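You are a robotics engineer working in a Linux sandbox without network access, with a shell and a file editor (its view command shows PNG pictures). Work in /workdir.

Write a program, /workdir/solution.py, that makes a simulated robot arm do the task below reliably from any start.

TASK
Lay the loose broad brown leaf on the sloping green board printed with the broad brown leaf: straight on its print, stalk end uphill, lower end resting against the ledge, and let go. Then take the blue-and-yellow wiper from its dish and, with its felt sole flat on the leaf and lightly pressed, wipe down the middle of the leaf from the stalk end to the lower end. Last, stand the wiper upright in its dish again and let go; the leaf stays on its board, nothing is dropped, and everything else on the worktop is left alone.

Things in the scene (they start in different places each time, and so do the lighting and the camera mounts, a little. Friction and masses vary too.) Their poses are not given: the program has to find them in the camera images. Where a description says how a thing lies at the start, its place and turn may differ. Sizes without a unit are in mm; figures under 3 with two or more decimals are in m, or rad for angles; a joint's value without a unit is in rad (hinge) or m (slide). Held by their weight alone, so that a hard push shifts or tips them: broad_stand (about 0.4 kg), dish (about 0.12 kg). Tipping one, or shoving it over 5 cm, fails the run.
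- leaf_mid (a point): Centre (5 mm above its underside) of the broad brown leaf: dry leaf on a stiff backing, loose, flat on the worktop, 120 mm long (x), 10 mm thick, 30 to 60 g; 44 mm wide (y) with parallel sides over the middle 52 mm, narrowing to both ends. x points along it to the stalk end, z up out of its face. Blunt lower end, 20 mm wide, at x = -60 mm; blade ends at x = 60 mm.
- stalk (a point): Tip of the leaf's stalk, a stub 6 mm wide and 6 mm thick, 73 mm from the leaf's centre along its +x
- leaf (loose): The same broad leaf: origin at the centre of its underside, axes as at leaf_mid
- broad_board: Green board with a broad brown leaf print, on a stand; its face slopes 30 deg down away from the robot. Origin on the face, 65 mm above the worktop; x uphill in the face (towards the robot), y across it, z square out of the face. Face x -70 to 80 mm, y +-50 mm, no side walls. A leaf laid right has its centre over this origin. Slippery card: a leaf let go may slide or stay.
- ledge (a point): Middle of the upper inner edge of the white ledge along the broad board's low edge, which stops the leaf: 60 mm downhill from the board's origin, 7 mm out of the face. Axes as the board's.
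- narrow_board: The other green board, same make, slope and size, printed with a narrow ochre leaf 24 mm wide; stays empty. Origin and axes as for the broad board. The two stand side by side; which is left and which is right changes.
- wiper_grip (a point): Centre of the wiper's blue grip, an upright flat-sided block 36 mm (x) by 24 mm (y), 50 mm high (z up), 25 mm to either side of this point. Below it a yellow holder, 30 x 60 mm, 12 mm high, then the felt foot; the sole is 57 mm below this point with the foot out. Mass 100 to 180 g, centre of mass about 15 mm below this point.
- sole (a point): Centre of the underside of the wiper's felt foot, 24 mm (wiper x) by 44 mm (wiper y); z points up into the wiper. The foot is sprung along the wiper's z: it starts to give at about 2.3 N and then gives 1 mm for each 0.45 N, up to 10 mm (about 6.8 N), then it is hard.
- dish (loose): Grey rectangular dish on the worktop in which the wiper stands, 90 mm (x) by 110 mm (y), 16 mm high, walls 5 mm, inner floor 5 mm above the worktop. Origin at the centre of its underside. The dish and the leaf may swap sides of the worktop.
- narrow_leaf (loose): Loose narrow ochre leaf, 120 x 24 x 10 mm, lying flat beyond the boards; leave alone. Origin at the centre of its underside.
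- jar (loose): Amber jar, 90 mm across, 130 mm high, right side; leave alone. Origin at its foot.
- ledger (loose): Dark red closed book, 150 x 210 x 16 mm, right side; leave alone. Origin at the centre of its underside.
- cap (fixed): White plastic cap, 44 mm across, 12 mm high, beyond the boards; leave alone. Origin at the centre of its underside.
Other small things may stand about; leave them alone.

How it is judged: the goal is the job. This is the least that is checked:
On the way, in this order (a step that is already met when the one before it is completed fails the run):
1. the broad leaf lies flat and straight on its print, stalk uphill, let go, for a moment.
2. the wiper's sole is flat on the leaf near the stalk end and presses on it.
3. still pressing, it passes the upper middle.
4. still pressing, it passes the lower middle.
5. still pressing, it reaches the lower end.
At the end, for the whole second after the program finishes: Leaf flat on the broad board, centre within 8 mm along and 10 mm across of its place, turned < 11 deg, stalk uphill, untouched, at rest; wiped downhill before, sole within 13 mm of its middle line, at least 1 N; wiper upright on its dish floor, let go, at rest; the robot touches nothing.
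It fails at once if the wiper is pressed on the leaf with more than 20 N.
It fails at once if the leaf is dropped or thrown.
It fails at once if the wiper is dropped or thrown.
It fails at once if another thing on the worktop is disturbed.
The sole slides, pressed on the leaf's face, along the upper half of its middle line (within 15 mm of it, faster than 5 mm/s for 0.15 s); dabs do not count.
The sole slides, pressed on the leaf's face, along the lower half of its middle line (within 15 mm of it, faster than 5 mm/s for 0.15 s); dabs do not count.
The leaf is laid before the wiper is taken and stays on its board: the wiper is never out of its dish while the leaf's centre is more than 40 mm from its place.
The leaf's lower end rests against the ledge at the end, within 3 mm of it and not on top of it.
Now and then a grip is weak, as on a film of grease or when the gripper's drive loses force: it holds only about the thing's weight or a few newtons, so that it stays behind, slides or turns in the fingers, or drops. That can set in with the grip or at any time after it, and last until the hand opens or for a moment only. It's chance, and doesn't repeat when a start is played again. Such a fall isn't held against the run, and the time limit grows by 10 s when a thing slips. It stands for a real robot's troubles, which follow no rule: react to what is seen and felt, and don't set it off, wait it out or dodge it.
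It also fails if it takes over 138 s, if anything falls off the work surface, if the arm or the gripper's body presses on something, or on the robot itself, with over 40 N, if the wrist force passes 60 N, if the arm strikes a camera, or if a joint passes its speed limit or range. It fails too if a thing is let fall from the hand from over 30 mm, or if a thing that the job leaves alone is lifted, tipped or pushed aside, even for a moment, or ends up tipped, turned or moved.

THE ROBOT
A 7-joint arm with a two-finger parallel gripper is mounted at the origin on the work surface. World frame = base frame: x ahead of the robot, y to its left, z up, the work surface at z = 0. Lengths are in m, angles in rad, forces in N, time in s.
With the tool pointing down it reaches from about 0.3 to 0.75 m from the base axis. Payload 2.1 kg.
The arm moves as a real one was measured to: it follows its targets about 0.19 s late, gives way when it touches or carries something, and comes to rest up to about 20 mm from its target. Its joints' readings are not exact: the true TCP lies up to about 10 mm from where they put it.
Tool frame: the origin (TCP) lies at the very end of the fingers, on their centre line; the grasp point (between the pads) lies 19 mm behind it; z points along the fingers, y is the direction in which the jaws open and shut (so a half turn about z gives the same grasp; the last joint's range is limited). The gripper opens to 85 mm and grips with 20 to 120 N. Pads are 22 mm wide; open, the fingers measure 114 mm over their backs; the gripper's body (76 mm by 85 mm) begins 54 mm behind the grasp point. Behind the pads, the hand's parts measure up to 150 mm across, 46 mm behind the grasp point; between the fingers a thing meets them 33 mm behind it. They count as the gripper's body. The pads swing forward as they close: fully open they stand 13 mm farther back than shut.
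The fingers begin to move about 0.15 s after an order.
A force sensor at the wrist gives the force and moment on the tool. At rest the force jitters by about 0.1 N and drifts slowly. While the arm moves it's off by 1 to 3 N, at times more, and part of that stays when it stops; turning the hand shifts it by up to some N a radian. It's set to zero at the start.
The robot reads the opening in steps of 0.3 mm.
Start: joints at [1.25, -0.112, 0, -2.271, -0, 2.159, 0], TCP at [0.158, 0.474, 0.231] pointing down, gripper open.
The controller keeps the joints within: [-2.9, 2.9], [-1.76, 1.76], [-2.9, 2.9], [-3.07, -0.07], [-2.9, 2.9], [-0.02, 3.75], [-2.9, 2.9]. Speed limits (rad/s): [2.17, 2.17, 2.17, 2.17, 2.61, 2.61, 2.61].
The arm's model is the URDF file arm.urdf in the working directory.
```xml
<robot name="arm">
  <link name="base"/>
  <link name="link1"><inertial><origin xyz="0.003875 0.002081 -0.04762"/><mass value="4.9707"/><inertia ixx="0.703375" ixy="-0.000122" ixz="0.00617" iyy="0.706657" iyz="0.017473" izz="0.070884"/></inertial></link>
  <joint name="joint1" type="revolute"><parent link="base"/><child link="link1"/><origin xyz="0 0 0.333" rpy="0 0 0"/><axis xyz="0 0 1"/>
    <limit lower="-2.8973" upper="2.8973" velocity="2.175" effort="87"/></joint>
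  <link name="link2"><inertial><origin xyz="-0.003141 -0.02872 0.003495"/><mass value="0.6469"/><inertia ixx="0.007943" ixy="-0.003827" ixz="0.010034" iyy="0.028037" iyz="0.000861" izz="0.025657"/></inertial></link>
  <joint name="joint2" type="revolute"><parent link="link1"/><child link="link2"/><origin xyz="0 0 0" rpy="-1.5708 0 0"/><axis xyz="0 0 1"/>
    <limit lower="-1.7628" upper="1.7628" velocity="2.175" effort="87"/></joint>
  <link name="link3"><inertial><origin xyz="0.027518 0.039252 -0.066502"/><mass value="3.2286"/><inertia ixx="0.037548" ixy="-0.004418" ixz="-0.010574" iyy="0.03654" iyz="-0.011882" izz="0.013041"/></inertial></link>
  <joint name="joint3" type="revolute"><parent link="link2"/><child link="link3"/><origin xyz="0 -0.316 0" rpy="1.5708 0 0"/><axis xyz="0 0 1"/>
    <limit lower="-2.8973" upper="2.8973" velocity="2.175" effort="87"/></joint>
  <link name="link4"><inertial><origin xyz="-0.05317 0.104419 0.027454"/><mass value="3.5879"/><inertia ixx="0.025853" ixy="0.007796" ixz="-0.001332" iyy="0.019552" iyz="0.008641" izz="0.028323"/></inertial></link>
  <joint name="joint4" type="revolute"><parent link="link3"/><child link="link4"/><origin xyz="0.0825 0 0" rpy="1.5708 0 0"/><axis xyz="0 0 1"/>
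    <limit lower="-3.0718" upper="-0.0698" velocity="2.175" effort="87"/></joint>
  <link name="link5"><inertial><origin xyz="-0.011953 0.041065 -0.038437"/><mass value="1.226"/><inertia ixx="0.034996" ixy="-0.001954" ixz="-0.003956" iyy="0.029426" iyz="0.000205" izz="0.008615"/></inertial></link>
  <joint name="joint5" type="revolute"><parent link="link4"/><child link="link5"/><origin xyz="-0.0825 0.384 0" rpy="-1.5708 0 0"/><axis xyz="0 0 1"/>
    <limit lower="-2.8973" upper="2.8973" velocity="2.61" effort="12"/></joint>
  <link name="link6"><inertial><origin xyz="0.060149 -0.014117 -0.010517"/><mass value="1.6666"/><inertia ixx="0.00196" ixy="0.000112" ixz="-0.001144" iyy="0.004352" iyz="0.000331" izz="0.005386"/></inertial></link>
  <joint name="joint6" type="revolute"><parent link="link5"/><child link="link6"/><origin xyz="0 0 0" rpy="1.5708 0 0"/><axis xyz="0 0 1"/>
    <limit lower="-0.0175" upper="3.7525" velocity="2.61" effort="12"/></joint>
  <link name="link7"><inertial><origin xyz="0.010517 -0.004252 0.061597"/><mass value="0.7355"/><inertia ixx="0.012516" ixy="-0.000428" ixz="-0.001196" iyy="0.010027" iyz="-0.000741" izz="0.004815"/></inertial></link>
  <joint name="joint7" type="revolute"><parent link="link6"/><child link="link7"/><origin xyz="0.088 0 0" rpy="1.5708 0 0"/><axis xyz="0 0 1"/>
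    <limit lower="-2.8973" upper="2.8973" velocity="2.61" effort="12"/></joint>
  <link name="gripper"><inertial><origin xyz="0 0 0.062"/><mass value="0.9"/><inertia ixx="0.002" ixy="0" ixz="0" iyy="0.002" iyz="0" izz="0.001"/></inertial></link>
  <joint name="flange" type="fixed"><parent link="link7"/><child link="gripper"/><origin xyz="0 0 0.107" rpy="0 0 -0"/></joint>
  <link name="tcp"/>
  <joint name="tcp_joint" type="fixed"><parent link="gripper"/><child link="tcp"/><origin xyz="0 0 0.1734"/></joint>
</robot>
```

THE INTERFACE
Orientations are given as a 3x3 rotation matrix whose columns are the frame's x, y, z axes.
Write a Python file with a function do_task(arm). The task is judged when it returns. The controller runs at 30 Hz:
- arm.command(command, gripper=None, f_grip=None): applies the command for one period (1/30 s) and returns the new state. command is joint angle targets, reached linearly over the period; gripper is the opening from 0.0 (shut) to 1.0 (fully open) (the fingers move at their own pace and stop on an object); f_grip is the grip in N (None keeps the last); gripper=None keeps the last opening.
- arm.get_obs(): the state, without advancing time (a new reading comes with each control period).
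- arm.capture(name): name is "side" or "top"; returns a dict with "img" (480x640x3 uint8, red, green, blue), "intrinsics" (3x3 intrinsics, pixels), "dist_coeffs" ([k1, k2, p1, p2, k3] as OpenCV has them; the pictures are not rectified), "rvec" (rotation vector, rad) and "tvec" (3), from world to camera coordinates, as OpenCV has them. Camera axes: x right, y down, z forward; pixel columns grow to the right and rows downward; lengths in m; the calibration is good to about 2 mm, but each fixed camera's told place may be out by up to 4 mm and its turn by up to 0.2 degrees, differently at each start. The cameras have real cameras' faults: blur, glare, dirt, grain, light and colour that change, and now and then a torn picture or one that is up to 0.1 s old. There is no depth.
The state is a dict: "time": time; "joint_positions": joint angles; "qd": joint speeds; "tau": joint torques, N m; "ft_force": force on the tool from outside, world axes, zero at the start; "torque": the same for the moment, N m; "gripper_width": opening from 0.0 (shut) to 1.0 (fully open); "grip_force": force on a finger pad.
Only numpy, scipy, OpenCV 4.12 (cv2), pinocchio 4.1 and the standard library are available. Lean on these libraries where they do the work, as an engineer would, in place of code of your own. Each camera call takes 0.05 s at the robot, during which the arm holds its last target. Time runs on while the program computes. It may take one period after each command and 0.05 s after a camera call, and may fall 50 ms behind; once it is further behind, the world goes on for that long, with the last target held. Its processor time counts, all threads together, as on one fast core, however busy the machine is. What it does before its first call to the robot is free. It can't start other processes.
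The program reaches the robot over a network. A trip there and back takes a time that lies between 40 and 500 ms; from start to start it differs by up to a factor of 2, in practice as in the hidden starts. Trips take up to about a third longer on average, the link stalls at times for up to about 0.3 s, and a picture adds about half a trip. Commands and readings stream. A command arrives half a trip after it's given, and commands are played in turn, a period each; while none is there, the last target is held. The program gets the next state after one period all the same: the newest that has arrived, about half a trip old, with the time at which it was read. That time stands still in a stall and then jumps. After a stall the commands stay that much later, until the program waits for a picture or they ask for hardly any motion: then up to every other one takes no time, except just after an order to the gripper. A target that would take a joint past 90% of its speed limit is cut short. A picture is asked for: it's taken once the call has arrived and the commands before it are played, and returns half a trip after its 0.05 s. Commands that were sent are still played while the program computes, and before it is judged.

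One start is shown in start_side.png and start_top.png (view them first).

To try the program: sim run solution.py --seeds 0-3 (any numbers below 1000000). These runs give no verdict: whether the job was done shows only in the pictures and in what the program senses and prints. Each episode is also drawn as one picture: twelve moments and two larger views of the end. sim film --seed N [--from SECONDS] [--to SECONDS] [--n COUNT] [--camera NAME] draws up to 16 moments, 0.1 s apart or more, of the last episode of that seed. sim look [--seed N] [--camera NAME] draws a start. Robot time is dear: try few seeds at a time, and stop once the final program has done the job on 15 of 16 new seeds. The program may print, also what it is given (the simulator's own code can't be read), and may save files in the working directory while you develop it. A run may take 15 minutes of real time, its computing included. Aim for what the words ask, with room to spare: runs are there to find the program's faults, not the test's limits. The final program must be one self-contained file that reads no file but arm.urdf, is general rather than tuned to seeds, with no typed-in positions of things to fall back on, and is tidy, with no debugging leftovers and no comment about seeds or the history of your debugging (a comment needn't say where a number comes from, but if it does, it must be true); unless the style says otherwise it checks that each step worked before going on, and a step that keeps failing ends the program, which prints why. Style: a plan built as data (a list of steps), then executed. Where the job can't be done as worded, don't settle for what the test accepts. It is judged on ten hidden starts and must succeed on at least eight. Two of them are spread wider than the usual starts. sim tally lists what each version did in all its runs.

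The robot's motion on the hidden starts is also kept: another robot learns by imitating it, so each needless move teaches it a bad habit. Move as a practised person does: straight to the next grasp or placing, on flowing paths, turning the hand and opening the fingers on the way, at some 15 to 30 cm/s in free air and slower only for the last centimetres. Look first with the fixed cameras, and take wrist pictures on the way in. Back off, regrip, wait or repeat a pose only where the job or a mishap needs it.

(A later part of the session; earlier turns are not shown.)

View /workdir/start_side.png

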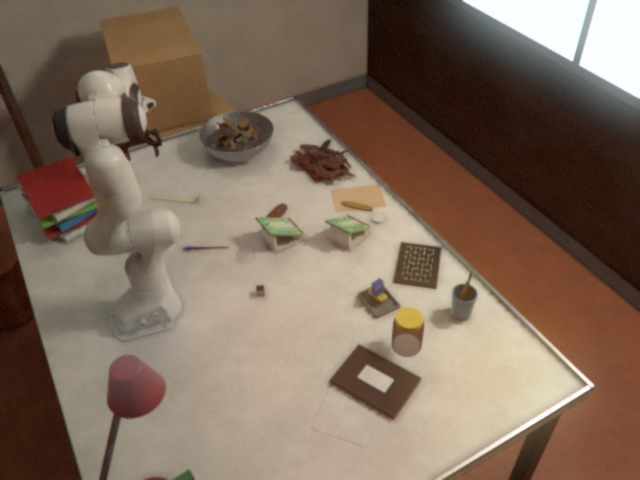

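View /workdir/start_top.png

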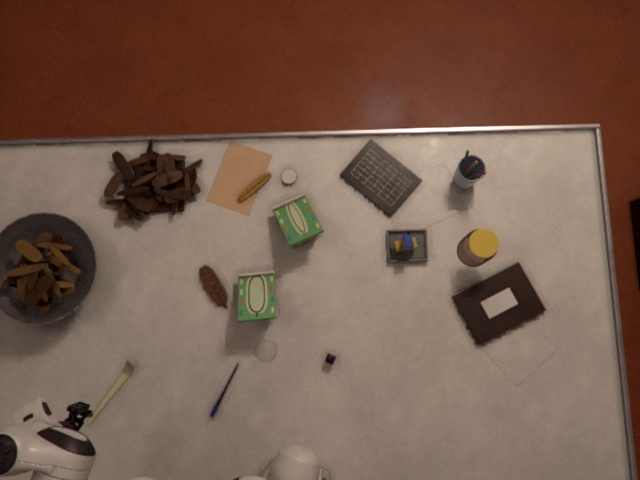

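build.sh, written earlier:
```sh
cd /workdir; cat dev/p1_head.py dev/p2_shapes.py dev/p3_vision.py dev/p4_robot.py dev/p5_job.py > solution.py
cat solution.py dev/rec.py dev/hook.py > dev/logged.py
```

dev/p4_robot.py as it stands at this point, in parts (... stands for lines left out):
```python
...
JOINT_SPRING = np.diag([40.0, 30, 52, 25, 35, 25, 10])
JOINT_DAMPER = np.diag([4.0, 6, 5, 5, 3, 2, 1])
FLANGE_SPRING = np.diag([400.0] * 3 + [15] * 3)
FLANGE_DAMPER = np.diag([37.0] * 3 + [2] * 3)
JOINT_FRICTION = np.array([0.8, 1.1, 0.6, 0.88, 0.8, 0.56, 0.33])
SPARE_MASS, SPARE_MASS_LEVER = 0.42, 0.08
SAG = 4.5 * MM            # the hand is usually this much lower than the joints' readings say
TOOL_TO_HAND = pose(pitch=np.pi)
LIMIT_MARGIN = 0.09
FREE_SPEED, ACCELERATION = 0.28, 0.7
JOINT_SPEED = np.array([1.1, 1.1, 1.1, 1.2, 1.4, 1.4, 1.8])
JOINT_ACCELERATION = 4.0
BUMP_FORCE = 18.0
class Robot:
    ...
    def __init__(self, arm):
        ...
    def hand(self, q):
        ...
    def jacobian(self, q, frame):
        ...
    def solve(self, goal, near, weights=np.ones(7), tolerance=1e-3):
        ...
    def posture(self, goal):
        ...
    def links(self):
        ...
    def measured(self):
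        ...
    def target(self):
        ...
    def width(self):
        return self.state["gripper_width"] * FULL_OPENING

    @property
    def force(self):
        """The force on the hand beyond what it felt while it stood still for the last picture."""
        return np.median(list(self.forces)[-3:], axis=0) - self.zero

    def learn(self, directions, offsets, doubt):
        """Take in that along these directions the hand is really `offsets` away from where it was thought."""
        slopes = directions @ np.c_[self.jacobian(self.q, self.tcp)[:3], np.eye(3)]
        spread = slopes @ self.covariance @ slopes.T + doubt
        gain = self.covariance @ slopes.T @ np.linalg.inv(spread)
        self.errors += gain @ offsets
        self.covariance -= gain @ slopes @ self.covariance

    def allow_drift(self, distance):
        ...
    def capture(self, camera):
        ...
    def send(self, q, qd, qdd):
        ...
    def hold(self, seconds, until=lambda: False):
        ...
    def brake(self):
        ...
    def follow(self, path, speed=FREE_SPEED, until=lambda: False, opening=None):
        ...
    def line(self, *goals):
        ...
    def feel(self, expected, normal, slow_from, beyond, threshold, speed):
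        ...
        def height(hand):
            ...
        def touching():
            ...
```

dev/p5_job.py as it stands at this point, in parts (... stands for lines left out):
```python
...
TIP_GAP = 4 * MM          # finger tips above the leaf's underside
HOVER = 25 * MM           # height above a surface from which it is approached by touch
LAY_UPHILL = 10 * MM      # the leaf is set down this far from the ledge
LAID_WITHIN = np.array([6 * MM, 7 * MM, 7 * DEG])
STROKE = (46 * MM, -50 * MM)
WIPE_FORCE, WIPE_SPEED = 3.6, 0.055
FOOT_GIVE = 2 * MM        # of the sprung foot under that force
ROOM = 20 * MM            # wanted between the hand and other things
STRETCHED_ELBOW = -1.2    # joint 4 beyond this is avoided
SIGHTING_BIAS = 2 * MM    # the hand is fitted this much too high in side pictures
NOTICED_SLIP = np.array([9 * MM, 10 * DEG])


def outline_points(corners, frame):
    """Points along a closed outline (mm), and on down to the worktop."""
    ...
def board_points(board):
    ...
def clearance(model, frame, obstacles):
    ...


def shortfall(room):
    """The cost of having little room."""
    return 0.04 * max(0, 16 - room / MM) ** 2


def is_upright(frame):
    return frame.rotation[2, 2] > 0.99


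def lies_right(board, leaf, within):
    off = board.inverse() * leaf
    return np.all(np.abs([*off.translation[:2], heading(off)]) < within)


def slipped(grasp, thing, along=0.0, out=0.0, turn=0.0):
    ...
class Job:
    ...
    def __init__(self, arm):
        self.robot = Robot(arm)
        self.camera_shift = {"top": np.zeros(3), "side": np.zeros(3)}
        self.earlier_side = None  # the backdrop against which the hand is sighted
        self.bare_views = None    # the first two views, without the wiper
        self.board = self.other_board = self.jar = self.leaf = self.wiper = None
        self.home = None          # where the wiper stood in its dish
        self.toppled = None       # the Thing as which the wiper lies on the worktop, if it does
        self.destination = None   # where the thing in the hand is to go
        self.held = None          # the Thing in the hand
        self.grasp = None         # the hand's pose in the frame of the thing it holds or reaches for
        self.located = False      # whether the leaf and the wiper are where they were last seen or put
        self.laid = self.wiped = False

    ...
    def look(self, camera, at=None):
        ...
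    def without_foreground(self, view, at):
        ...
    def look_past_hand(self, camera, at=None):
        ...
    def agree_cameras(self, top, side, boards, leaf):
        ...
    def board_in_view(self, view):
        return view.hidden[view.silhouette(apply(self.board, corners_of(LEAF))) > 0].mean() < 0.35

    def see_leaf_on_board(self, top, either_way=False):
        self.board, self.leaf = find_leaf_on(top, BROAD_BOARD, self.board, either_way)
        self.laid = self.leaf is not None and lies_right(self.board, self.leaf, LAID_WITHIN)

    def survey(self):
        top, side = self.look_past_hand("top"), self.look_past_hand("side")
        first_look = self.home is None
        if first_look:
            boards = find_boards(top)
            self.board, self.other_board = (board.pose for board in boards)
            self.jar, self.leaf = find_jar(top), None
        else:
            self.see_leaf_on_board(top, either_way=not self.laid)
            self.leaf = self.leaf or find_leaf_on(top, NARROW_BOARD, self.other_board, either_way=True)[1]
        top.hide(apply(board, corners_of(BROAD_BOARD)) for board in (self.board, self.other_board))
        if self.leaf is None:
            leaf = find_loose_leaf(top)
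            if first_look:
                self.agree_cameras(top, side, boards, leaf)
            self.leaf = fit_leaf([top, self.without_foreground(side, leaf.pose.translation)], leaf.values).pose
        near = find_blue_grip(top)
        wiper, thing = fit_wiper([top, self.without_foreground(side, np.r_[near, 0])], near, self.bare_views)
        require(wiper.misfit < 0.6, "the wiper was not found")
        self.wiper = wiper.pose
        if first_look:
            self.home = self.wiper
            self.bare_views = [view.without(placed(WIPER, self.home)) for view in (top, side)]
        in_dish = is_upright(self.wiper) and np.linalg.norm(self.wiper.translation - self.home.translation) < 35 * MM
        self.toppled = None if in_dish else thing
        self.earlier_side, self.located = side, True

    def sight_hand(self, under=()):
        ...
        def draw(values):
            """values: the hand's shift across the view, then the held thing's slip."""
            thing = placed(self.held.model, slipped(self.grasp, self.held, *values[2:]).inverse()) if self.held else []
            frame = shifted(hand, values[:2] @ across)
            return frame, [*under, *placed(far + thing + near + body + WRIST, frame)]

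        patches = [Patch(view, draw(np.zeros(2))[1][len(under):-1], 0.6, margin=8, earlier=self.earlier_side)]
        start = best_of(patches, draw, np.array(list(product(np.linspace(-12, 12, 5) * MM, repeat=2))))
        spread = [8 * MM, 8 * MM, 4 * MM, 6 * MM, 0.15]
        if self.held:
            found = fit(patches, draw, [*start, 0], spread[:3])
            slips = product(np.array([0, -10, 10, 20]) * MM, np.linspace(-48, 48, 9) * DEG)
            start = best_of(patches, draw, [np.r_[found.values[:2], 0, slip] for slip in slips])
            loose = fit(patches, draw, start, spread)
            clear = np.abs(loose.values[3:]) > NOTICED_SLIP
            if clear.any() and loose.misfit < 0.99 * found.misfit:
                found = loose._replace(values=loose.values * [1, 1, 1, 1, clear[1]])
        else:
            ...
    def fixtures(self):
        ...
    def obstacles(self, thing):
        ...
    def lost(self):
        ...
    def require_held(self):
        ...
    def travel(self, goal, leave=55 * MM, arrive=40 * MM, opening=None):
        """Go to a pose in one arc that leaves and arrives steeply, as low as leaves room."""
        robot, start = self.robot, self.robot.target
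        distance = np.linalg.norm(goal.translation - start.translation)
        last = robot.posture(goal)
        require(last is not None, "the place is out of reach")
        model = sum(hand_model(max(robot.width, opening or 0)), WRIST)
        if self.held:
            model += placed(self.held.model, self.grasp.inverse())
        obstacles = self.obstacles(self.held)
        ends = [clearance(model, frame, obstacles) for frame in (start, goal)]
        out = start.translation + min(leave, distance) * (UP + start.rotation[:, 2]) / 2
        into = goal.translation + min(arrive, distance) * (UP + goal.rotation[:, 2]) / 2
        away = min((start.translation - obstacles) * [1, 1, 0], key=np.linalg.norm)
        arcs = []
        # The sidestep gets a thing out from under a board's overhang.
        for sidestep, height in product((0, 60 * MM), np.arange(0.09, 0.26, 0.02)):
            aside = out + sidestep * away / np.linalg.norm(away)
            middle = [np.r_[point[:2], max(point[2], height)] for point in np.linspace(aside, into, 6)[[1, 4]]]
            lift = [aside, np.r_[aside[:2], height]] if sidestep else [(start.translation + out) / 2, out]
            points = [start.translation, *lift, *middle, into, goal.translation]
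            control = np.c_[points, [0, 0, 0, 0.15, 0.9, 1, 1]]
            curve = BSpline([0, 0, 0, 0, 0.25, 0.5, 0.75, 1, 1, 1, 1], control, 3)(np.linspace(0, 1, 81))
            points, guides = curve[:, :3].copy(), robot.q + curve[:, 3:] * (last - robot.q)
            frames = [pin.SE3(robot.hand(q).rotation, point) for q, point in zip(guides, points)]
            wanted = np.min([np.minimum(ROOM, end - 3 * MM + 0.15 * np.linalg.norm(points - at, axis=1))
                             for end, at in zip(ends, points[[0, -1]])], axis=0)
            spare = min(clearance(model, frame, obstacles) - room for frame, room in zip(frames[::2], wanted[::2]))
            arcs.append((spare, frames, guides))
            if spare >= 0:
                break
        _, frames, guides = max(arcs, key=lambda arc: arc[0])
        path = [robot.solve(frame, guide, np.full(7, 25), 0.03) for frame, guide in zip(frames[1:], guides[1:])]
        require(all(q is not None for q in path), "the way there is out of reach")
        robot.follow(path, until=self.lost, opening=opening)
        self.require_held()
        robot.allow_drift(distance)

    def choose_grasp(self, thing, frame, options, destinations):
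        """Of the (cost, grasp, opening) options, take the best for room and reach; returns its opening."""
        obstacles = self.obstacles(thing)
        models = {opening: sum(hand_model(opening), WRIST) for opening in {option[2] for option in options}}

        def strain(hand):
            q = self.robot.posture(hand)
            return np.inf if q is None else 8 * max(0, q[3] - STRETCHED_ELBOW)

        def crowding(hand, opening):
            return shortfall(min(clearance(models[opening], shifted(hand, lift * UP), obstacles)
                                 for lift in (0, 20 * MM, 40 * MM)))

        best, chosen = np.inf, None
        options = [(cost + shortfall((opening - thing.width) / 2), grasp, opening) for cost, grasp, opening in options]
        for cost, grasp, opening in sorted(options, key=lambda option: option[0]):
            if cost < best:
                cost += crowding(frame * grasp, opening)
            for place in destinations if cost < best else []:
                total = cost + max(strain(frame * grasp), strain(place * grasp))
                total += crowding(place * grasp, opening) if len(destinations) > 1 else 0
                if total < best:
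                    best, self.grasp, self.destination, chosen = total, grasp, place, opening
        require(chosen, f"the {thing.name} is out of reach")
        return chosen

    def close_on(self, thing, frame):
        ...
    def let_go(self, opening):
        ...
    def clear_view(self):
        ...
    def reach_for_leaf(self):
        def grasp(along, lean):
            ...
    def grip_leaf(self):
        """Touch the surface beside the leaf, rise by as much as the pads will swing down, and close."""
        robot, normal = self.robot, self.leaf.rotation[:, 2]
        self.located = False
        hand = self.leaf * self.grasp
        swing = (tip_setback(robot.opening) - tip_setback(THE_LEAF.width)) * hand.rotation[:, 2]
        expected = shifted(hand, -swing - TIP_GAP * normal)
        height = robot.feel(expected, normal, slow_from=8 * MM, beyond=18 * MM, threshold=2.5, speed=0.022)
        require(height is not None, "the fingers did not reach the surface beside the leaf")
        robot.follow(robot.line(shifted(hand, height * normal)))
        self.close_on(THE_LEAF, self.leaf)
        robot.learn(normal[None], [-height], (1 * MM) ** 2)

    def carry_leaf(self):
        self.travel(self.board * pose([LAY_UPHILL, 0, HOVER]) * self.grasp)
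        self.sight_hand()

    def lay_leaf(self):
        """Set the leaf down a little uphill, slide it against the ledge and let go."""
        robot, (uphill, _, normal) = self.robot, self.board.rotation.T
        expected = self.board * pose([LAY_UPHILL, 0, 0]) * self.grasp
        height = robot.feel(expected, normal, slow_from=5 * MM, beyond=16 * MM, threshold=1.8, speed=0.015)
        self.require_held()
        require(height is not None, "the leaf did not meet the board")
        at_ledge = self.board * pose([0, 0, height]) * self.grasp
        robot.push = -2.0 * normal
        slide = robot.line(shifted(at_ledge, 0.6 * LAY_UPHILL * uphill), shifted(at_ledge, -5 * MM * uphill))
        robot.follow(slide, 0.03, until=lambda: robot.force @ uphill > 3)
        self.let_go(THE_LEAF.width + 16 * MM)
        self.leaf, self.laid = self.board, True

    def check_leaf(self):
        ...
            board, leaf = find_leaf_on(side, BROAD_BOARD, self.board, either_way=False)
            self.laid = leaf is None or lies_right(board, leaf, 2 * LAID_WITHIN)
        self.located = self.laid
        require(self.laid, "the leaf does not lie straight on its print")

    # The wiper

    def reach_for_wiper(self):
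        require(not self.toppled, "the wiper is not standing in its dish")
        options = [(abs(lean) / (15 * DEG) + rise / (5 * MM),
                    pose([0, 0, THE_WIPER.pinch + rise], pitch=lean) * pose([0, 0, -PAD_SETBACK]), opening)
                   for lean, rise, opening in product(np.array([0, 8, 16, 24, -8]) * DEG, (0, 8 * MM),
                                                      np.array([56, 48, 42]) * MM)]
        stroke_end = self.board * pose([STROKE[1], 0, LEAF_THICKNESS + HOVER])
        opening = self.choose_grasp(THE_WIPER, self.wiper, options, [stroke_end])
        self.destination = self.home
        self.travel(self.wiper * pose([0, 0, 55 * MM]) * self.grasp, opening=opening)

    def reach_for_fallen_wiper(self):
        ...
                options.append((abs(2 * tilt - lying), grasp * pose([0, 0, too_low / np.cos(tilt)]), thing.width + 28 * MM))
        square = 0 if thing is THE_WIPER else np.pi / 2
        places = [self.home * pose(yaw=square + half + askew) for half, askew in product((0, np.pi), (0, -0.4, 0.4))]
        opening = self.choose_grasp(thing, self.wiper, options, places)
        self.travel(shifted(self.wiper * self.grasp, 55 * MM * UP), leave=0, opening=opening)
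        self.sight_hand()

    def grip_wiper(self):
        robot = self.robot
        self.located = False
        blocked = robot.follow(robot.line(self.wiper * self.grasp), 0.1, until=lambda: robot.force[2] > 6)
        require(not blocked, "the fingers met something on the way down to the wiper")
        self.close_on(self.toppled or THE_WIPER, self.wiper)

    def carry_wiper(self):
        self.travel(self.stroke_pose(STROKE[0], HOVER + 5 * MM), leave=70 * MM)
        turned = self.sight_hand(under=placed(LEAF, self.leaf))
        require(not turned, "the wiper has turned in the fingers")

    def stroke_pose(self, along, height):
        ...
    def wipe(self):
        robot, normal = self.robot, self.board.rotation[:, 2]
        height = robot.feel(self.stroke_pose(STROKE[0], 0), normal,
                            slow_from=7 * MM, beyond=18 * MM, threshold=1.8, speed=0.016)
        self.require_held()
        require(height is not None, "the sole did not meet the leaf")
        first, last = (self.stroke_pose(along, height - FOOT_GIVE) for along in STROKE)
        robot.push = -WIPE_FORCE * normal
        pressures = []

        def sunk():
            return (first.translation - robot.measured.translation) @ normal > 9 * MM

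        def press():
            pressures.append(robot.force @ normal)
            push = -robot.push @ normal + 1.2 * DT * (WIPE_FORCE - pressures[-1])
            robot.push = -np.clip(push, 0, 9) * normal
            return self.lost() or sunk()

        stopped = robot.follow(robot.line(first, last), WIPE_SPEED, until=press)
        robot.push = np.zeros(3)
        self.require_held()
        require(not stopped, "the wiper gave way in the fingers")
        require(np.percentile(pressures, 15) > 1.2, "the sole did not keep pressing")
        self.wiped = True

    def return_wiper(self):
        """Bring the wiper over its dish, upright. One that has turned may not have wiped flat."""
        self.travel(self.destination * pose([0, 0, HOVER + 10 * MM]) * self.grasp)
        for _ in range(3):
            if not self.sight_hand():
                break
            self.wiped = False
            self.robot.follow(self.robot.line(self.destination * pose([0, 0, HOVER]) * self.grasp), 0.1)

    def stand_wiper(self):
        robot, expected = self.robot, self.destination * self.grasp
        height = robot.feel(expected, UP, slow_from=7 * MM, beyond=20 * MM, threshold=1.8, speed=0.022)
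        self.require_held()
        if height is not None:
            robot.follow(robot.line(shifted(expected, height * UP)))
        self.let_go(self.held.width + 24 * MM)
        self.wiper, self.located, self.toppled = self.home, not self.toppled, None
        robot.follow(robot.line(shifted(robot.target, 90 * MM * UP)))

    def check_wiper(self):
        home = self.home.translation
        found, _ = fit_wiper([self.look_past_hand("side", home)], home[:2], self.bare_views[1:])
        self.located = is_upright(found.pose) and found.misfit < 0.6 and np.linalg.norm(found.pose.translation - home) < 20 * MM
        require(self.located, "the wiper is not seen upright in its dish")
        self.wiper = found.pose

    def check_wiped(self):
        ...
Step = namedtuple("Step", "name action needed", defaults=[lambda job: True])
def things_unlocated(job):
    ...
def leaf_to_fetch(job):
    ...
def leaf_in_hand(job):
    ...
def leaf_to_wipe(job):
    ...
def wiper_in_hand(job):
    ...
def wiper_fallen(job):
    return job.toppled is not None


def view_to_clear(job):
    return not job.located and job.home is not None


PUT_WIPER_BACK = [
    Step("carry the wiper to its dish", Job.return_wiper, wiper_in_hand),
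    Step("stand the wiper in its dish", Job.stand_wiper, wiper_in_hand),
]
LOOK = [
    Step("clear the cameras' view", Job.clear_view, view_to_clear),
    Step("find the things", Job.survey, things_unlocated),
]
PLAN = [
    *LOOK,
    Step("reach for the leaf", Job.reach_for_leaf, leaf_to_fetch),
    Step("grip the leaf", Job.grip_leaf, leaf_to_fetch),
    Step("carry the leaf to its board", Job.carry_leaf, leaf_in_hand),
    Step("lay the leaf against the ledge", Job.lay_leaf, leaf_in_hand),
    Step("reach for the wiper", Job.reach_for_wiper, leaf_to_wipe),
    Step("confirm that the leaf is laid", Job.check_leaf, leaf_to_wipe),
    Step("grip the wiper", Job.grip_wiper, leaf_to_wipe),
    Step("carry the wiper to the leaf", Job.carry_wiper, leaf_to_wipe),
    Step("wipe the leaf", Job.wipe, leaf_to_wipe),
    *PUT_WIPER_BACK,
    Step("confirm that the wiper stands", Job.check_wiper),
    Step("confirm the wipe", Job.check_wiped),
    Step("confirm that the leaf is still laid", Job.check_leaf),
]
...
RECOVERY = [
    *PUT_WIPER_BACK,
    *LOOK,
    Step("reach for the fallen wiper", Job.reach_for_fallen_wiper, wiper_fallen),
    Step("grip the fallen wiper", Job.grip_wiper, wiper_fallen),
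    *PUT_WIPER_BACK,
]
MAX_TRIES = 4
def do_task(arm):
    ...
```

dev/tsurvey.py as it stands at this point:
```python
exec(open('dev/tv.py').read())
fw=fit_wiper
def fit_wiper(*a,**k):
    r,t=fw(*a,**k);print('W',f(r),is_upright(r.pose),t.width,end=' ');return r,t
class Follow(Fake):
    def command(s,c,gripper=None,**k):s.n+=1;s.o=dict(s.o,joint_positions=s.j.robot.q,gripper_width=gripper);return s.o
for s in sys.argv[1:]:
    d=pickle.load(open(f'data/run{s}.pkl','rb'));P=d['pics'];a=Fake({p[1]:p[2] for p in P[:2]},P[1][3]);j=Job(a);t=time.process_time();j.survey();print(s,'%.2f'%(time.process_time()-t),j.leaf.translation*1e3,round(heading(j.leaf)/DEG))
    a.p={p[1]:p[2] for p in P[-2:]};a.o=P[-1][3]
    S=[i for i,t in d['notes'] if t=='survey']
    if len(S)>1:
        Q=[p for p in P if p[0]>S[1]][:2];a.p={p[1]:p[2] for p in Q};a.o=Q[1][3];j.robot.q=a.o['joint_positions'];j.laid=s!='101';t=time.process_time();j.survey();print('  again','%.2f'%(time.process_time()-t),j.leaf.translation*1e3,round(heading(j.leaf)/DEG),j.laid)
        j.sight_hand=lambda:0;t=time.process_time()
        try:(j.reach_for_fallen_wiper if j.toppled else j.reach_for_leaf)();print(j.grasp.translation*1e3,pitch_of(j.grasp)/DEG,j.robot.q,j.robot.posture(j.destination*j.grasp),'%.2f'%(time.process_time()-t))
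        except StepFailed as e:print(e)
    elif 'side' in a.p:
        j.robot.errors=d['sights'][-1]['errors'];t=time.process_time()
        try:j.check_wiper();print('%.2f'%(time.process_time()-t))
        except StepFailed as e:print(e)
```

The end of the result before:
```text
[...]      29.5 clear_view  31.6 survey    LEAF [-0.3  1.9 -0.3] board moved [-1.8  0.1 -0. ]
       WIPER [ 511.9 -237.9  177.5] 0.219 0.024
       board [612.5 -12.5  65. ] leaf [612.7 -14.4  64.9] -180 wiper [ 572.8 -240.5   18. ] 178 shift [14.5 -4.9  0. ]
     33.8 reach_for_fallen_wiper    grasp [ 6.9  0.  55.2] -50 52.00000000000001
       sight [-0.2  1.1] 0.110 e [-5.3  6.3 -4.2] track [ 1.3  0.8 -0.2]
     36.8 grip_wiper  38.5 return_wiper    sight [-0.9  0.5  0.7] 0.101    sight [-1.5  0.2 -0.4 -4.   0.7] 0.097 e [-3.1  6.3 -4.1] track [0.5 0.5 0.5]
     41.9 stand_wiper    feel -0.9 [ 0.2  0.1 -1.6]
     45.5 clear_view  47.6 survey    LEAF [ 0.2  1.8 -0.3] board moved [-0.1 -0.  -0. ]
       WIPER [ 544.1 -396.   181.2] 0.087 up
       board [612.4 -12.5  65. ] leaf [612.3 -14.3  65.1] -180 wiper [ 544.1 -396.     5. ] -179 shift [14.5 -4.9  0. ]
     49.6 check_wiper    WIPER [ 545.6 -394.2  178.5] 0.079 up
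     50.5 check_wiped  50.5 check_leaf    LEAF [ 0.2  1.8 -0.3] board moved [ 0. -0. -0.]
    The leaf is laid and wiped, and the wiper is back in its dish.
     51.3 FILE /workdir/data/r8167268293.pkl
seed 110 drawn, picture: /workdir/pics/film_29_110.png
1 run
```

```bash
cd /workdir; python3 - <<'E'
def rep(s,a,b):
    assert a in s,a
    return s.replace(a,b)
p='dev/p4_robot.py';s=open(p).read()
s=rep(s,"        gain = self.cov","        spread *= max(1, offsets @ np.linalg.solve(spread, offsets) / 9)  # an outlier counts for less\n        gain = self.cov")
s=rep(s,"offsets, doubt):","offsets, doubt):")
open(p,'w').write(s)
p='dev/p5_job.py';s=open(p).read()
s=rep(s,"normal[None], [-height]","normal[None], np.array([-height])")
s=rep(s,'''            clear = np.abs(loose.values[3:]) > NOTICED_SLIP
            if clear.any() and loose.misfit < 0.99 * found.misfit:
                found = loose._replace(values=loose.values * [1, 1, 1, 1, clear[1]])
''','''            slid, turned = np.abs(loose.values[3:]) > NOTICED_SLIP
            can_slide = self.held is not THE_LEAF  # the thin leaf would have dropped
            if (turned or slid and can_slide) and loose.misfit < 0.99 * found.misfit:
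                found = loose._replace(values=loose.values * [1, 1, 1, can_slide, turned])
''')
s=rep(s,"beyond=20 * MM","beyond=35 * MM");s=rep(s,"slow_from=7 * MM, beyond=18 * MM","slow_from=7 * MM, beyond=25 * MM");s=rep(s,"beyond=16 * MM","beyond=20 * MM")
s=rep(s,"        self.earlier_side, self.located = side, True\n","""        else:
            behind_arm = cv2.dilate(side.hidden, np.ones((9, 9))) > 0
            side.image[behind_arm] = self.earlier_side.image[behind_arm]
        self.earlier_side, self.located = side, True
""")
s=rep(s,'''        in_dish = is_upright(self.wiper) and np.linalg.norm(self.wiper.translation - self.home.translation) < 35 * MM
        self.toppled = None if in_dish else thing
''','')
s=rep(s,"        self.earlier_side, self.located = side, True\n","        self.fallen = None if self.in_dish(self.wiper) else thing\n        self.earlier_side, self.located = side, True\n")
s=rep(s,"    def survey(","""    def in_dish(self, wiper):
        return wiper.rotation[2, 2] > 0.99 and np.linalg.norm(wiper.translation - self.home.translation) < 35 * MM

    def survey(""")
s=rep(s,'''def is_upright(frame):
    return frame.rotation[2, 2] > 0.99


''','')
s=rep(s,"is_upright(found.pose) and found.misfit < 0.6 and np.linalg.norm(found.pose.translation - home) < 20 * MM","found.misfit < 0.6 and self.in_dish(found.pose)")
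s=s.replace("self.toppled","self.fallen").replace("job.toppled","job.fallen")
s=rep(s,"self.fallen = None       # the Thing as which the wiper lies on the worktop, if it does","self.fallen = None        # the Thing as which to grip the wiper if it has fallen")
s=rep(s,'''        obstacles = self.obstacles(thing)
        models''','''        obstacles = self.obstacles(thing)
        if thing is THE_LEAF:  # a board that it lies on is not in the way
            obstacles = obstacles[apply(frame.inverse(), obstacles)[:, 2] > 8 * MM]
        models''')
s=rep(s,"        self.located = False\n        hand = self.leaf","        self.located = self.wiped = False\n        hand = self.leaf")
s=rep(s,'''            middle = [np.r_[point[:2], max(point[2], height)] for point in np.linspace(aside, into, 6)[[1, 4]]]
''','''            middle = [np.r_[point[:2] * max(1, NEAREST / np.hypot(*point[:2])), max(point[2], height)]
                      for point in np.linspace(aside, into, 6)[[1, 4]]]
''')
s=rep(s,"STRETCHED_ELBOW =","NEAREST = 0.38            # from the base axis, for the via points of an arc\nSTRETCHED_ELBOW =")
s=rep(s,"np.array([0, 8, 16, 24, -8])","np.array([0, 8, 16, 24, 32, -8])")
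open(p,'w').write(s)
p='dev/hook.py';s=open(p).read();s=s.replace("is_upright(r.pose)","r.pose.rotation[2,2]>.99");open(p,'w').write(s)
p='dev/tsurvey.py';s=open(p).read();s=s.replace("is_upright(r.pose)","r.pose.rotation[2,2]>.99").replace("toppled","fallen");open(p,'w').write(s)
E
sh dev/build.sh; cat > dev/mc.py <<'E'
exec(open('dev/tv.py').read())
np.set_printoptions(precision=2)
obs=pickle.load(open('data/s0.pkl','rb'))['obs'];rng=np.random.default_rng(int(sys.argv[1]));U=rng.uniform
class Sim:
    def get_obs(s):return obs
    def command(s,c,gripper=None,f_grip=None):
        j=s.j;w=gripper*.085
        if gripper==0:w=s.w
        s.Q.append(j.robot.q);s.C.append(c)
        if s.name not in('lay_leaf','wipe') and len(s.Q)%2:
            m=sum(hand_model(w),WRIST)
            if j.held:m=m+placed(j.held.model,j.grasp.inverse())
            c=clearance(m,j.robot.target,j.obstacles(THE_WIPER));s.cl[s.name]=min(s.cl.get(s.name,1),c)
        return dict(obs,joint_positions=j.robot.q,gripper_width=w/.085,grip_force=50)
def feel(r,e,n,slow_from,beyond,threshold,speed):
    r.line(shifted(e,-beyond*n));r.follow(r.line(e),.03);return 0.
Robot.feel=feel;Robot.force=property(lambda r:np.array([.4,0,.8])*3.6)
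class E_:
    def without(s,m):return s
bad=0
for it in range(60):
    a=Sim();j=Job(a);a.j=j;a.Q=[];a.C=[];a.cl={}
    while 1:
        sg=rng.choice([-1,1]);b=[U(.38,.68),U(-.22,.22)];n=[U(.38,.7),U(-.22,.25)];l=[U(.33,.64),sg*U(.18,.5)];w=[U(.35,.64),-sg*U(.17,.46)];jar=[U(.55,.66),U(-.55,-.46)]
        D=lambda p,q:np.hypot(*np.subtract(p,q))
        if D(b,n)>.14 and abs(b[1]-n[1])>.11 and min(D(x,y) for x in(b,n,jar) for y in(l,w))>.135 and max(np.hypot(*l),np.hypot(*w))<.76:break
    j.board=board_pose(*b,np.pi+U(-.3,.3));j.other_board=board_pose(*n,np.pi+U(-.5,.5));j.jar=pose([*jar,0]);yaw=U(-3.14,3.14) if it%2 else np.arctan2(l[1],l[0])+U(-.4,.4)
    j.leaf=pose([*l,0],yaw);j.home=j.wiper=pose([*w,.005],np.pi+U(-1.2,1.2));j.earlier_side=E_();j.sight_hand=lambda **k:False;msg='';cpu=0
    try:
        for a.name in('reach_for_leaf','grip_leaf','carry_leaf','lay_leaf','reach_for_wiper','grip_wiper','carry_wiper','wipe','return_wiper','stand_wiper'):
            a.w=.043 if 'leaf' in a.name else .023;getattr(j,a.name)()
            if 'reach' in a.name:msg+=' [%d %d %d]'%(j.grasp.translation[0]*1e3,round(pitch_of(j.grasp)/DEG),j.robot.opening*1e3)
    except StepFailed as e:msg+=' FAIL '+a.name+str(e)
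    Q=np.array(a.Q);C=np.array(a.C);v=(np.abs(np.diff(C,axis=0)).max(0)*30/np.array([2.17]*4+[2.61]*3)).max();acc=np.abs(np.diff(Q,2,axis=0)).max()*900
    k=min(a.cl,key=a.cl.get) if a.cl else 0
    if 'FAIL' in msg or a.cl[k]<.008 or acc>14:print(it,np.r_[b,l,w],'T%.0f v%.2f acc%.0f q7 %.2f'%(len(Q)/30,v,acc,abs(C[:,6]).max()),k,k and '%.0f'%(a.cl[k]*1e3),msg)
E
export OMP_NUM_THREADS=1; python3 dev/mc.py 0 & python3 dev/mc.py 1 > /tmp/o1; wait; cat /tmp/o1
```

```text
0 [ 0.46 -0.2   0.61  0.37  0.56 -0.33] T21 v1.39 acc14 q7 2.79 reach_for_wiper 8  [0 0 76] [0 0 56]
1 [ 0.68  0.21  0.54  0.3   0.39 -0.38] T26 v1.01 acc9 q7 2.12 carry_leaf -13  [-2 26 76] [-10 32 56]
2 [ 0.45  0.17  0.38 -0.32  0.58  0.24] T22 v1.18 acc15 q7 2.85 reach_for_wiper 7  [0 0 76] [0 0 56]
3 [ 0.57  0.22  0.56 -0.34  0.5   0.4 ] T24 v1.61 acc13 q7 1.28 return_wiper 4  [0 0 76] [-5 16 56]
4 [ 0.45  0.13  0.5  -0.32  0.62  0.18] T22 v1.02 acc14 q7 2.77 reach_for_wiper 7  [0 0 76] [0 0 56]
5 [ 0.42  0.16  0.46 -0.34  0.63  0.39] T23 v0.69 acc6 q7 2.49 reach_for_wiper 7  [0 0 76] [0 0 56]
6 [ 0.47 -0.14  0.54  0.49  0.62 -0.39] T22 v0.85 acc7 q7 2.85 reach_for_wiper 7  [0 0 76] [0 0 56]
7 [ 0.5   0.18  0.39  0.35  0.5  -0.2 ] T21 v0.89 acc7 q7 0.90 reach_for_wiper 7  [0 0 76] [0 0 56]
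8 [ 0.59 -0.09  0.36 -0.31  0.37  0.31] T25 v1.31 acc11 q7 2.84 return_wiper 4  [0 0 76] [-5 16 56]
9 [ 0.55 -0.01  0.55 -0.28  0.4   0.37] T25 v1.21 acc9 q7 2.62 return_wiper 6  [0 0 76] [-2 8 56]
10 [ 0.49  0.01  0.39 -0.48  0.4   0.42] T25 v1.07 acc8 q7 2.84 reach_for_wiper 8  [0 0 76] [0 0 56]
11 [ 0.67  0.03  0.57  0.46  0.53 -0.27] T24 v1.49 acc13 q7 2.83 return_wiper 0  [0 8 76] [-10 32 56]
12 [ 0.61 -0.17  0.52 -0.4   0.52  0.38] T27 v1.15 acc10 q7 2.84 return_wiper 2  [0 8 76] [-7 24 56]
13 [ 0.44  0.21  0.59  0.34  0.49 -0.24] T23 v0.96 acc11 q7 1.82 reach_for_wiper 7  [0 0 76] [0 0 56]
14 [ 0.66 -0.05  0.61  0.2   0.41 -0.35] T23 v0.93 acc10 q7 2.85 carry_leaf -4  [-1 16 76] [-10 32 56]
15 [ 0.66 -0.1   0.39 -0.49  0.61  0.45] T27 v0.87 acc6 q7 2.65 carry_leaf -4  [-1 16 76] [-10 32 56]
16 [ 0.51  0.12  0.42  0.36  0.39 -0.17] T22 v1.23 acc12 q7 2.85 reach_for_wiper 8  [0 0 76] [0 0 56]
17 [ 0.61  0.15  0.39 -0.32  0.5   0.23] T24 v1.18 acc11 q7 2.16 return_wiper 2  [0 8 76] [-7 24 56]
18 [ 0.42 -0.1   0.61  0.32  0.47 -0.26] T21 v1.11 acc13 q7 2.83 reach_for_wiper 7  [0 0 76] [0 0 56]
19 [ 0.58 -0.18  0.58  0.37  0.39 -0.19] T23 v1.26 acc12 q7 2.34 return_wiper 4  [0 0 76] [-5 16 56]
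20 [ 0.41  0.07  0.46 -0.3   0.38  0.29] T22 v1.04 acc10 q7 2.83 reach_for_wiper 8  [0 0 76] [0 0 56]
21 [ 0.58 -0.03  0.56  0.23  0.55 -0.27] T21 v1.36 acc12 q7 0.56 return_wiper 4  [0 0 76] [-5 16 56]
22 [ 0.6   0.01  0.56  0.22  0.42 -0.4 ] T24 v1.24 acc12 q7 2.83 return_wiper 4  [0 0 76] [-5 16 56]
23 [ 0.67 -0.19  0.37  0.3   0.46 -0.24] T23 v1.16 acc10 q7 2.17 carry_leaf -4  [-1 16 76] [-10 32 56]
24 [ 0.46  0.11  0.46 -0.45  0.35  0.38] T24 v0.83 acc6 q7 2.83 reach_for_wiper 8  [0 0 76] [0 0 56]
25 [ 0.45 -0.1   0.44 -0.32  0.44  0.45] T26 v0.90 acc13 q7 2.83 reach_for_wiper 8  [0 0 76] [0 0 56]
26 [ 0.51  0.22  0.39  0.4   0.57 -0.19] T23 v0.96 acc10 q7 2.85 return_wiper 6  [0 0 76] [-2 8 56]
27 [ 0.68 -0.21  0.46 -0.46  0.48  0.43] T28 v0.94 acc8 q7 2.13 carry_leaf -13  [-2 26 76] [-10 32 56]
28 [ 0.55 -0.14  0.5  -0.27  0.48  0.18] T24 v1.05 acc12 q7 2.83 reach_for_leaf -1  [0 0 68] [-2 8 56]
29 [ 0.53 -0.14  0.5   0.41  0.48 -0.4 ] T22 v1.17 acc10 q7 2.85 return_wiper 6  [0 0 76] [-2 8 56]
30 [ 0.5  -0.09  0.61 -0.27  0.47  0.33] T24 v1.11 acc12 q7 2.83 reach_for_wiper 7  [0 0 76] [0 0 56]
31 [ 0.51  0.07  0.42 -0.4   0.55  0.37] T24 v1.14 acc8 q7 2.83 reach_for_wiper 7  [0 0 76] [0 0 56]
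32 [ 0.57 -0.07  0.5   0.45  0.37 -0.28] T23 v1.15 acc11 q7 2.84 return_wiper 4  [0 0 76] [-5 16 56]
33 [ 0.56  0.15  0.35  0.27  0.37 -0.18] T23 v1.17 acc11 q7 0.77 carry_wiper -3  [0 0 76] [-2 8 56]
34 [ 0.55  0.01  0.49  0.3   0.42 -0.26] T23 v1.15 acc11 q7 2.84 return_wiper 6  [-20 0 76] [-2 8 56]
35 [ 0.54  0.11  0.59  0.37  0.39 -0.28] T23 v1.16 acc9 q7 1.70 return_wiper 6  [0 0 76] [-2 8 56]
36 [ 0.41  0.03  0.58  0.26  0.37 -0.34] T23 v0.90 acc11 q7 2.85 reach_for_wiper 7  [0 0 76] [0 0 56]
37 [ 0.59  0.12  0.58 -0.29  0.55  0.46] T24 v1.23 acc8 q7 1.09 return_wiper 4  [0 0 76] [-5 16 56]
38 [ 0.5  -0.17  0.52  0.19  0.4  -0.33] T22 v1.13 acc11 q7 2.84 reach_for_wiper 3  [0 0 76] [0 0 56]
39 [ 0.48  0.18  0.53  0.42  0.36 -0.25] T23 v0.93 acc9 q7 1.46 reach_for_wiper 8  [0 0 76] [0 0 56]
40 [ 0.48  0.03  0.48 -0.24  0.43  0.18] T22 v1.55 acc13 q7 2.84 reach_for_wiper 7  [0 0 76] [0 0 56]
41 [ 0.58 -0.06  0.33  0.43  0.35 -0.35] T23 v1.15 acc11 q7 2.51 return_wiper 4  [0 0 76] [-5 16 56]
42 [ 0.44  0.19  0.36  0.5   0.54 -0.3 ] T24 v0.91 acc10 q7 2.85 reach_for_wiper 7  [0 0 76] [0 0 56]
43 [ 0.47 -0.22  0.6   0.29  0.54 -0.33] T21 v1.72 acc15 q7 0.61 reach_for_wiper 8  [0 0 76] [0 0 56]
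44 [ 0.63  0.21  0.51  0.4   0.61 -0.34] T25 v0.85 acc10 q7 2.83 carry_leaf -4  [-1 16 76] [-10 32 56]
45 [ 0.65  0.16  0.49  0.49  0.43 -0.36] T24 v1.02 acc8 q7 2.34 carry_leaf -4  [-1 16 76] [-10 32 56]
46 [ 0.66 -0.14  0.62  0.39  0.46 -0.34] T24 v1.73 acc13 q7 2.85 return_wiper 0  [0 8 76] [-10 32 56]
47 [ 0.66 -0.08  0.55  0.21  0.36 -0.36] T24 v1.10 acc9 q7 2.23 carry_leaf -4  [-1 16 76] [-10 32 56]
48 [ 0.41 -0.15  0.62 -0.3   0.47  0.25] T24 v0.96 acc12 q7 2.85 reach_for_wiper 7  [0 0 76] [0 0 56]
49 [ 0.49  0.18  0.62  0.4   0.54 -0.38] T24 v1.02 acc10 q7 2.00 reach_for_wiper 8  [0 0 76] [0 0 56]
50 [ 0.67  0.2   0.54  0.25  0.54 -0.23] T25 v1.26 acc11 q7 2.83 carry_leaf -4  [-10 16 76] [-10 32 56]
51 [ 0.44  0.17  0.63 -0.2   0.59  0.22] T21 v1.00 acc15 q7 2.83 reach_for_wiper 7  [0 0 76] [0 0 56]
52 [ 0.5  -0.11  0.37 -0.25  0.62  0.2 ] T23 v1.13 acc10 q7 2.81 reach_for_wiper 7  [0 0 76] [0 0 56]
53 [ 0.49 -0.1   0.34 -0.29  0.35  0.26] T23 v1.17 acc9 q7 1.34 reach_for_wiper 8  [0 0 76] [0 0 56]
54 [ 0.56  0.08  0.38 -0.24  0.59  0.3 ] T23 v1.21 acc12 q7 2.84 return_wiper 6  [0 0 76] [-2 8 56]
55 [ 0.64 -0.03  0.36  0.49  0.4  -0.27] T23 v1.18 acc11 q7 2.20 return_wiper 2  [0 8 76] [-7 24 56]
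56 [ 0.4   0.21  0.34 -0.31  0.49  0.42] T23 v0.97 acc15 q7 2.84 reach_for_wiper 7  [0 0 76] [0 0 56]
57 [ 0.67  0.14  0.42  0.33  0.44 -0.22] T24 v1.02 acc9 q7 2.85 carry_leaf -4  [-1 16 76] [-10 32 56]
58 [ 0.47 -0.01  0.39 -0.37  0.43  0.27] T23 v1.20 acc10 q7 2.83 reach_for_wiper 7  [0 0 76] [0 0 56]
59 [ 0.52  0.18  0.39 -0.41  0.51  0.38] T23 v1.17 acc10 q7 1.94 return_wiper 6  [0 0 76] [-2 8 56]
0 [ 0.46  0.15  0.56 -0.23  0.59  0.37] T22 v0.82 acc8 q7 2.82 reach_for_wiper 3  [0 0 76] [0 0 56]
1 [ 0.56  0.15  0.47 -0.3   0.38  0.23] T24 v1.24 acc12 q7 0.40 return_wiper 6  [0 0 76] [-2 8 56]
2 [ 0.44 -0.05  0.45  0.49  0.53 -0.37] T22 v0.80 acc9 q7 2.84 reach_for_wiper 7  [0 0 76] [0 0 56]
3 [ 0.57 -0.06  0.47  0.3   0.49 -0.21] T22 v1.33 acc12 q7 2.85 return_wiper 4  [0 0 76] [-5 16 56]
4 [ 0.39 -0.14  0.38  0.48  0.39 -0.32] T21 v0.95 acc11 q7 2.83 reach_for_wiper 7  [0 0 76] [0 0 56]
5 [ 0.51  0.08  0.34 -0.21  0.41  0.29] T22 v1.37 acc12 q7 1.71 reach_for_wiper 7  [0 0 76] [0 0 56]
6 [ 0.41  0.2   0.37 -0.3   0.45  0.42] T23 v0.90 acc13 q7 2.83 reach_for_wiper 7  [0 0 76] [0 0 56]
7 [ 0.41  0.06  0.58  0.43  0.62 -0.36] T23 v0.49 acc4 q7 0.90 reach_for_wiper 7  [0 0 76] [0 0 56]
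8 [ 0.57  0.04  0.4   0.22  0.64 -0.17] T21 v1.48 acc11 q7 2.83 return_wiper 4  [0 0 76] [-5 16 56]
9 [ 0.57 -0.13  0.49 -0.33  0.51  0.23] T24 v1.38 acc11 q7 2.52 return_wiper 6  [0 0 76] [-2 8 56]
10 [ 0.56 -0.11  0.53 -0.3   0.64  0.29] T24 v1.12 acc11 q7 2.83 return_wiper 4  [0 0 76] [-5 16 56]
11 [ 0.39 -0.15  0.44  0.46  0.41 -0.33] T21 v0.97 acc9 q7 2.16 reach_for_wiper 8  [0 0 76] [0 0 56]
12 [ 0.51 -0.21  0.36  0.28  0.42 -0.39] T23 v1.18 acc17 q7 2.85 return_wiper 6  [0 0 76] [-2 8 56]
13 [ 0.54  0.17  0.48  0.33  0.6  -0.21] T23 v1.07 acc11 q7 2.57 return_wiper 6  [0 0 76] [-2 8 56]
14 [ 0.4  -0.18  0.37 -0.35  0.51  0.31] T26 v1.22 acc19 q7 2.85 reach_for_wiper 7  [0 0 76] [0 0 56]
15 [ 0.65  0.21  0.36  0.32  0.58 -0.24] T23 v1.03 acc8 q7 2.36 carry_leaf -4  [-1 16 76] [-10 32 56]
16 [ 0.43  0.14  0.42  0.49  0.45 -0.25] T23 v0.93 acc9 q7 2.85 reach_for_wiper 7  [0 0 76] [0 0 56]
17 [ 0.62 -0.09  0.55  0.46  0.39 -0.42] T24 v1.19 acc11 q7 1.16 return_wiper 2  [0 8 76] [-7 24 56]
18 [ 0.59  0.11  0.56 -0.41  0.4   0.41] T25 v1.39 acc11 q7 2.82 return_wiper 4  [0 0 76] [-5 16 56]
19 [ 0.54  0.05  0.52 -0.42  0.39  0.34] T24 v1.22 acc11 q7 1.17 return_wiper 6  [0 0 76] [-2 8 56]
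20 [ 0.62 -0.02  0.45 -0.25  0.47  0.38] T24 v1.04 acc10 q7 2.83 return_wiper 2  [0 8 76] [-7 24 56]
21 [ 0.63 -0.22  0.61  0.34  0.37 -0.44] T23 v0.96 acc10 q7 2.48 carry_leaf -4  [-1 16 76] [-10 32 56]
22 [ 0.59 -0.16  0.33 -0.34  0.56  0.39] T27 v1.10 acc14 q7 2.84 return_wiper 4  [0 0 76] [-5 16 56]
23 [ 0.59  0.16  0.53 -0.26  0.41  0.28] T23 v1.25 acc12 q7 1.85 return_wiper 4  [0 0 76] [-5 16 56]
24 [ 0.52 -0.08  0.4   0.44  0.53 -0.32] T22 v1.05 acc10 q7 2.85 reach_for_wiper 7  [0 0 76] [0 0 56]
25 [ 0.63 -0.02  0.42 -0.49  0.54  0.28] T24 v1.28 acc11 q7 2.76 return_wiper 2  [0 8 76] [-7 24 56]
26 [ 0.44  0.19  0.35 -0.3   0.6   0.26] T22 v1.02 acc14 q7 2.85 reach_for_wiper 7  [0 0 76] [0 0 56]
27 [ 0.63  0.1   0.4  -0.41  0.41  0.33] T25 v1.41 acc11 q7 2.35 return_wiper 2  [0 8 76] [-7 24 56]
28 [ 0.44  0.16  0.56  0.4   0.59 -0.25] T23 v0.89 acc11 q7 2.85 reach_for_wiper 8  [0 0 76] [0 0 56]
29 [ 0.49  0.11  0.46 -0.48  0.55  0.38] T24 v1.11 acc8 q7 1.84 reach_for_wiper 8  [0 0 76] [0 0 56]
30 [ 0.51 -0.04  0.46 -0.43  0.53  0.23] T24 v0.86 acc8 q7 2.83 reach_for_wiper 7  [0 0 76] [0 0 56]
31 [ 0.53 -0.02  0.54  0.48  0.58 -0.18] T21 v1.40 acc14 q7 1.54 reach_for_wiper 8  [0 0 76] [0 0 56]
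32 [ 0.48 -0.01  0.35  0.47  0.53 -0.23] T21 v1.03 acc11 q7 2.85 reach_for_wiper 8  [0 0 76] [0 0 56]
33 [ 0.67  0.16  0.59  0.37  0.63 -0.3 ] T24 v1.08 acc12 q7 2.84 carry_leaf -4  [-1 16 76] [-10 32 56]
34 [ 0.66 -0.12  0.39 -0.21  0.39  0.44] T27 v1.07 acc10 q7 2.83 carry_leaf -4  [-1 16 76] [-10 32 56]
35 [ 0.39  0.2   0.54  0.43  0.51 -0.36] T24 v0.74 acc5 q7 0.67 reach_for_wiper 7  [0 0 76] [0 0 56]
36 [ 0.39 -0.15  0.43  0.35  0.58 -0.37] T22 v0.75 acc8 q7 2.84 reach_for_wiper 8  [0 0 76] [0 0 56]
37 [ 0.68  0.06  0.34  0.48  0.57 -0.28] T23 v1.16 acc10 q7 2.08 carry_leaf -4  [-1 16 76] [-10 32 56]
38 [ 0.38 -0.13  0.45  0.39  0.41 -0.31] T21 v0.99 acc10 q7 2.85 reach_for_wiper 8  [0 0 76] [0 0 56]
Traceback (most recent call last):
  File "/workdir/dev/mc.py", line 34, in <module>
    Q=np.array(a.Q);C=np.array(a.C);v=(np.abs(np.diff(C,axis=0)).max(0)*30/np.array([2.17]*4+[2.61]*3)).max();acc=np.abs(np.diff(Q,2,axis=0)).max()*900
                                       ~~~~~~~~~~~~~~~~~~~~~~~~~~~~~^^^
ValueError: zero-size array to reduction operation maximum which has no identity
```

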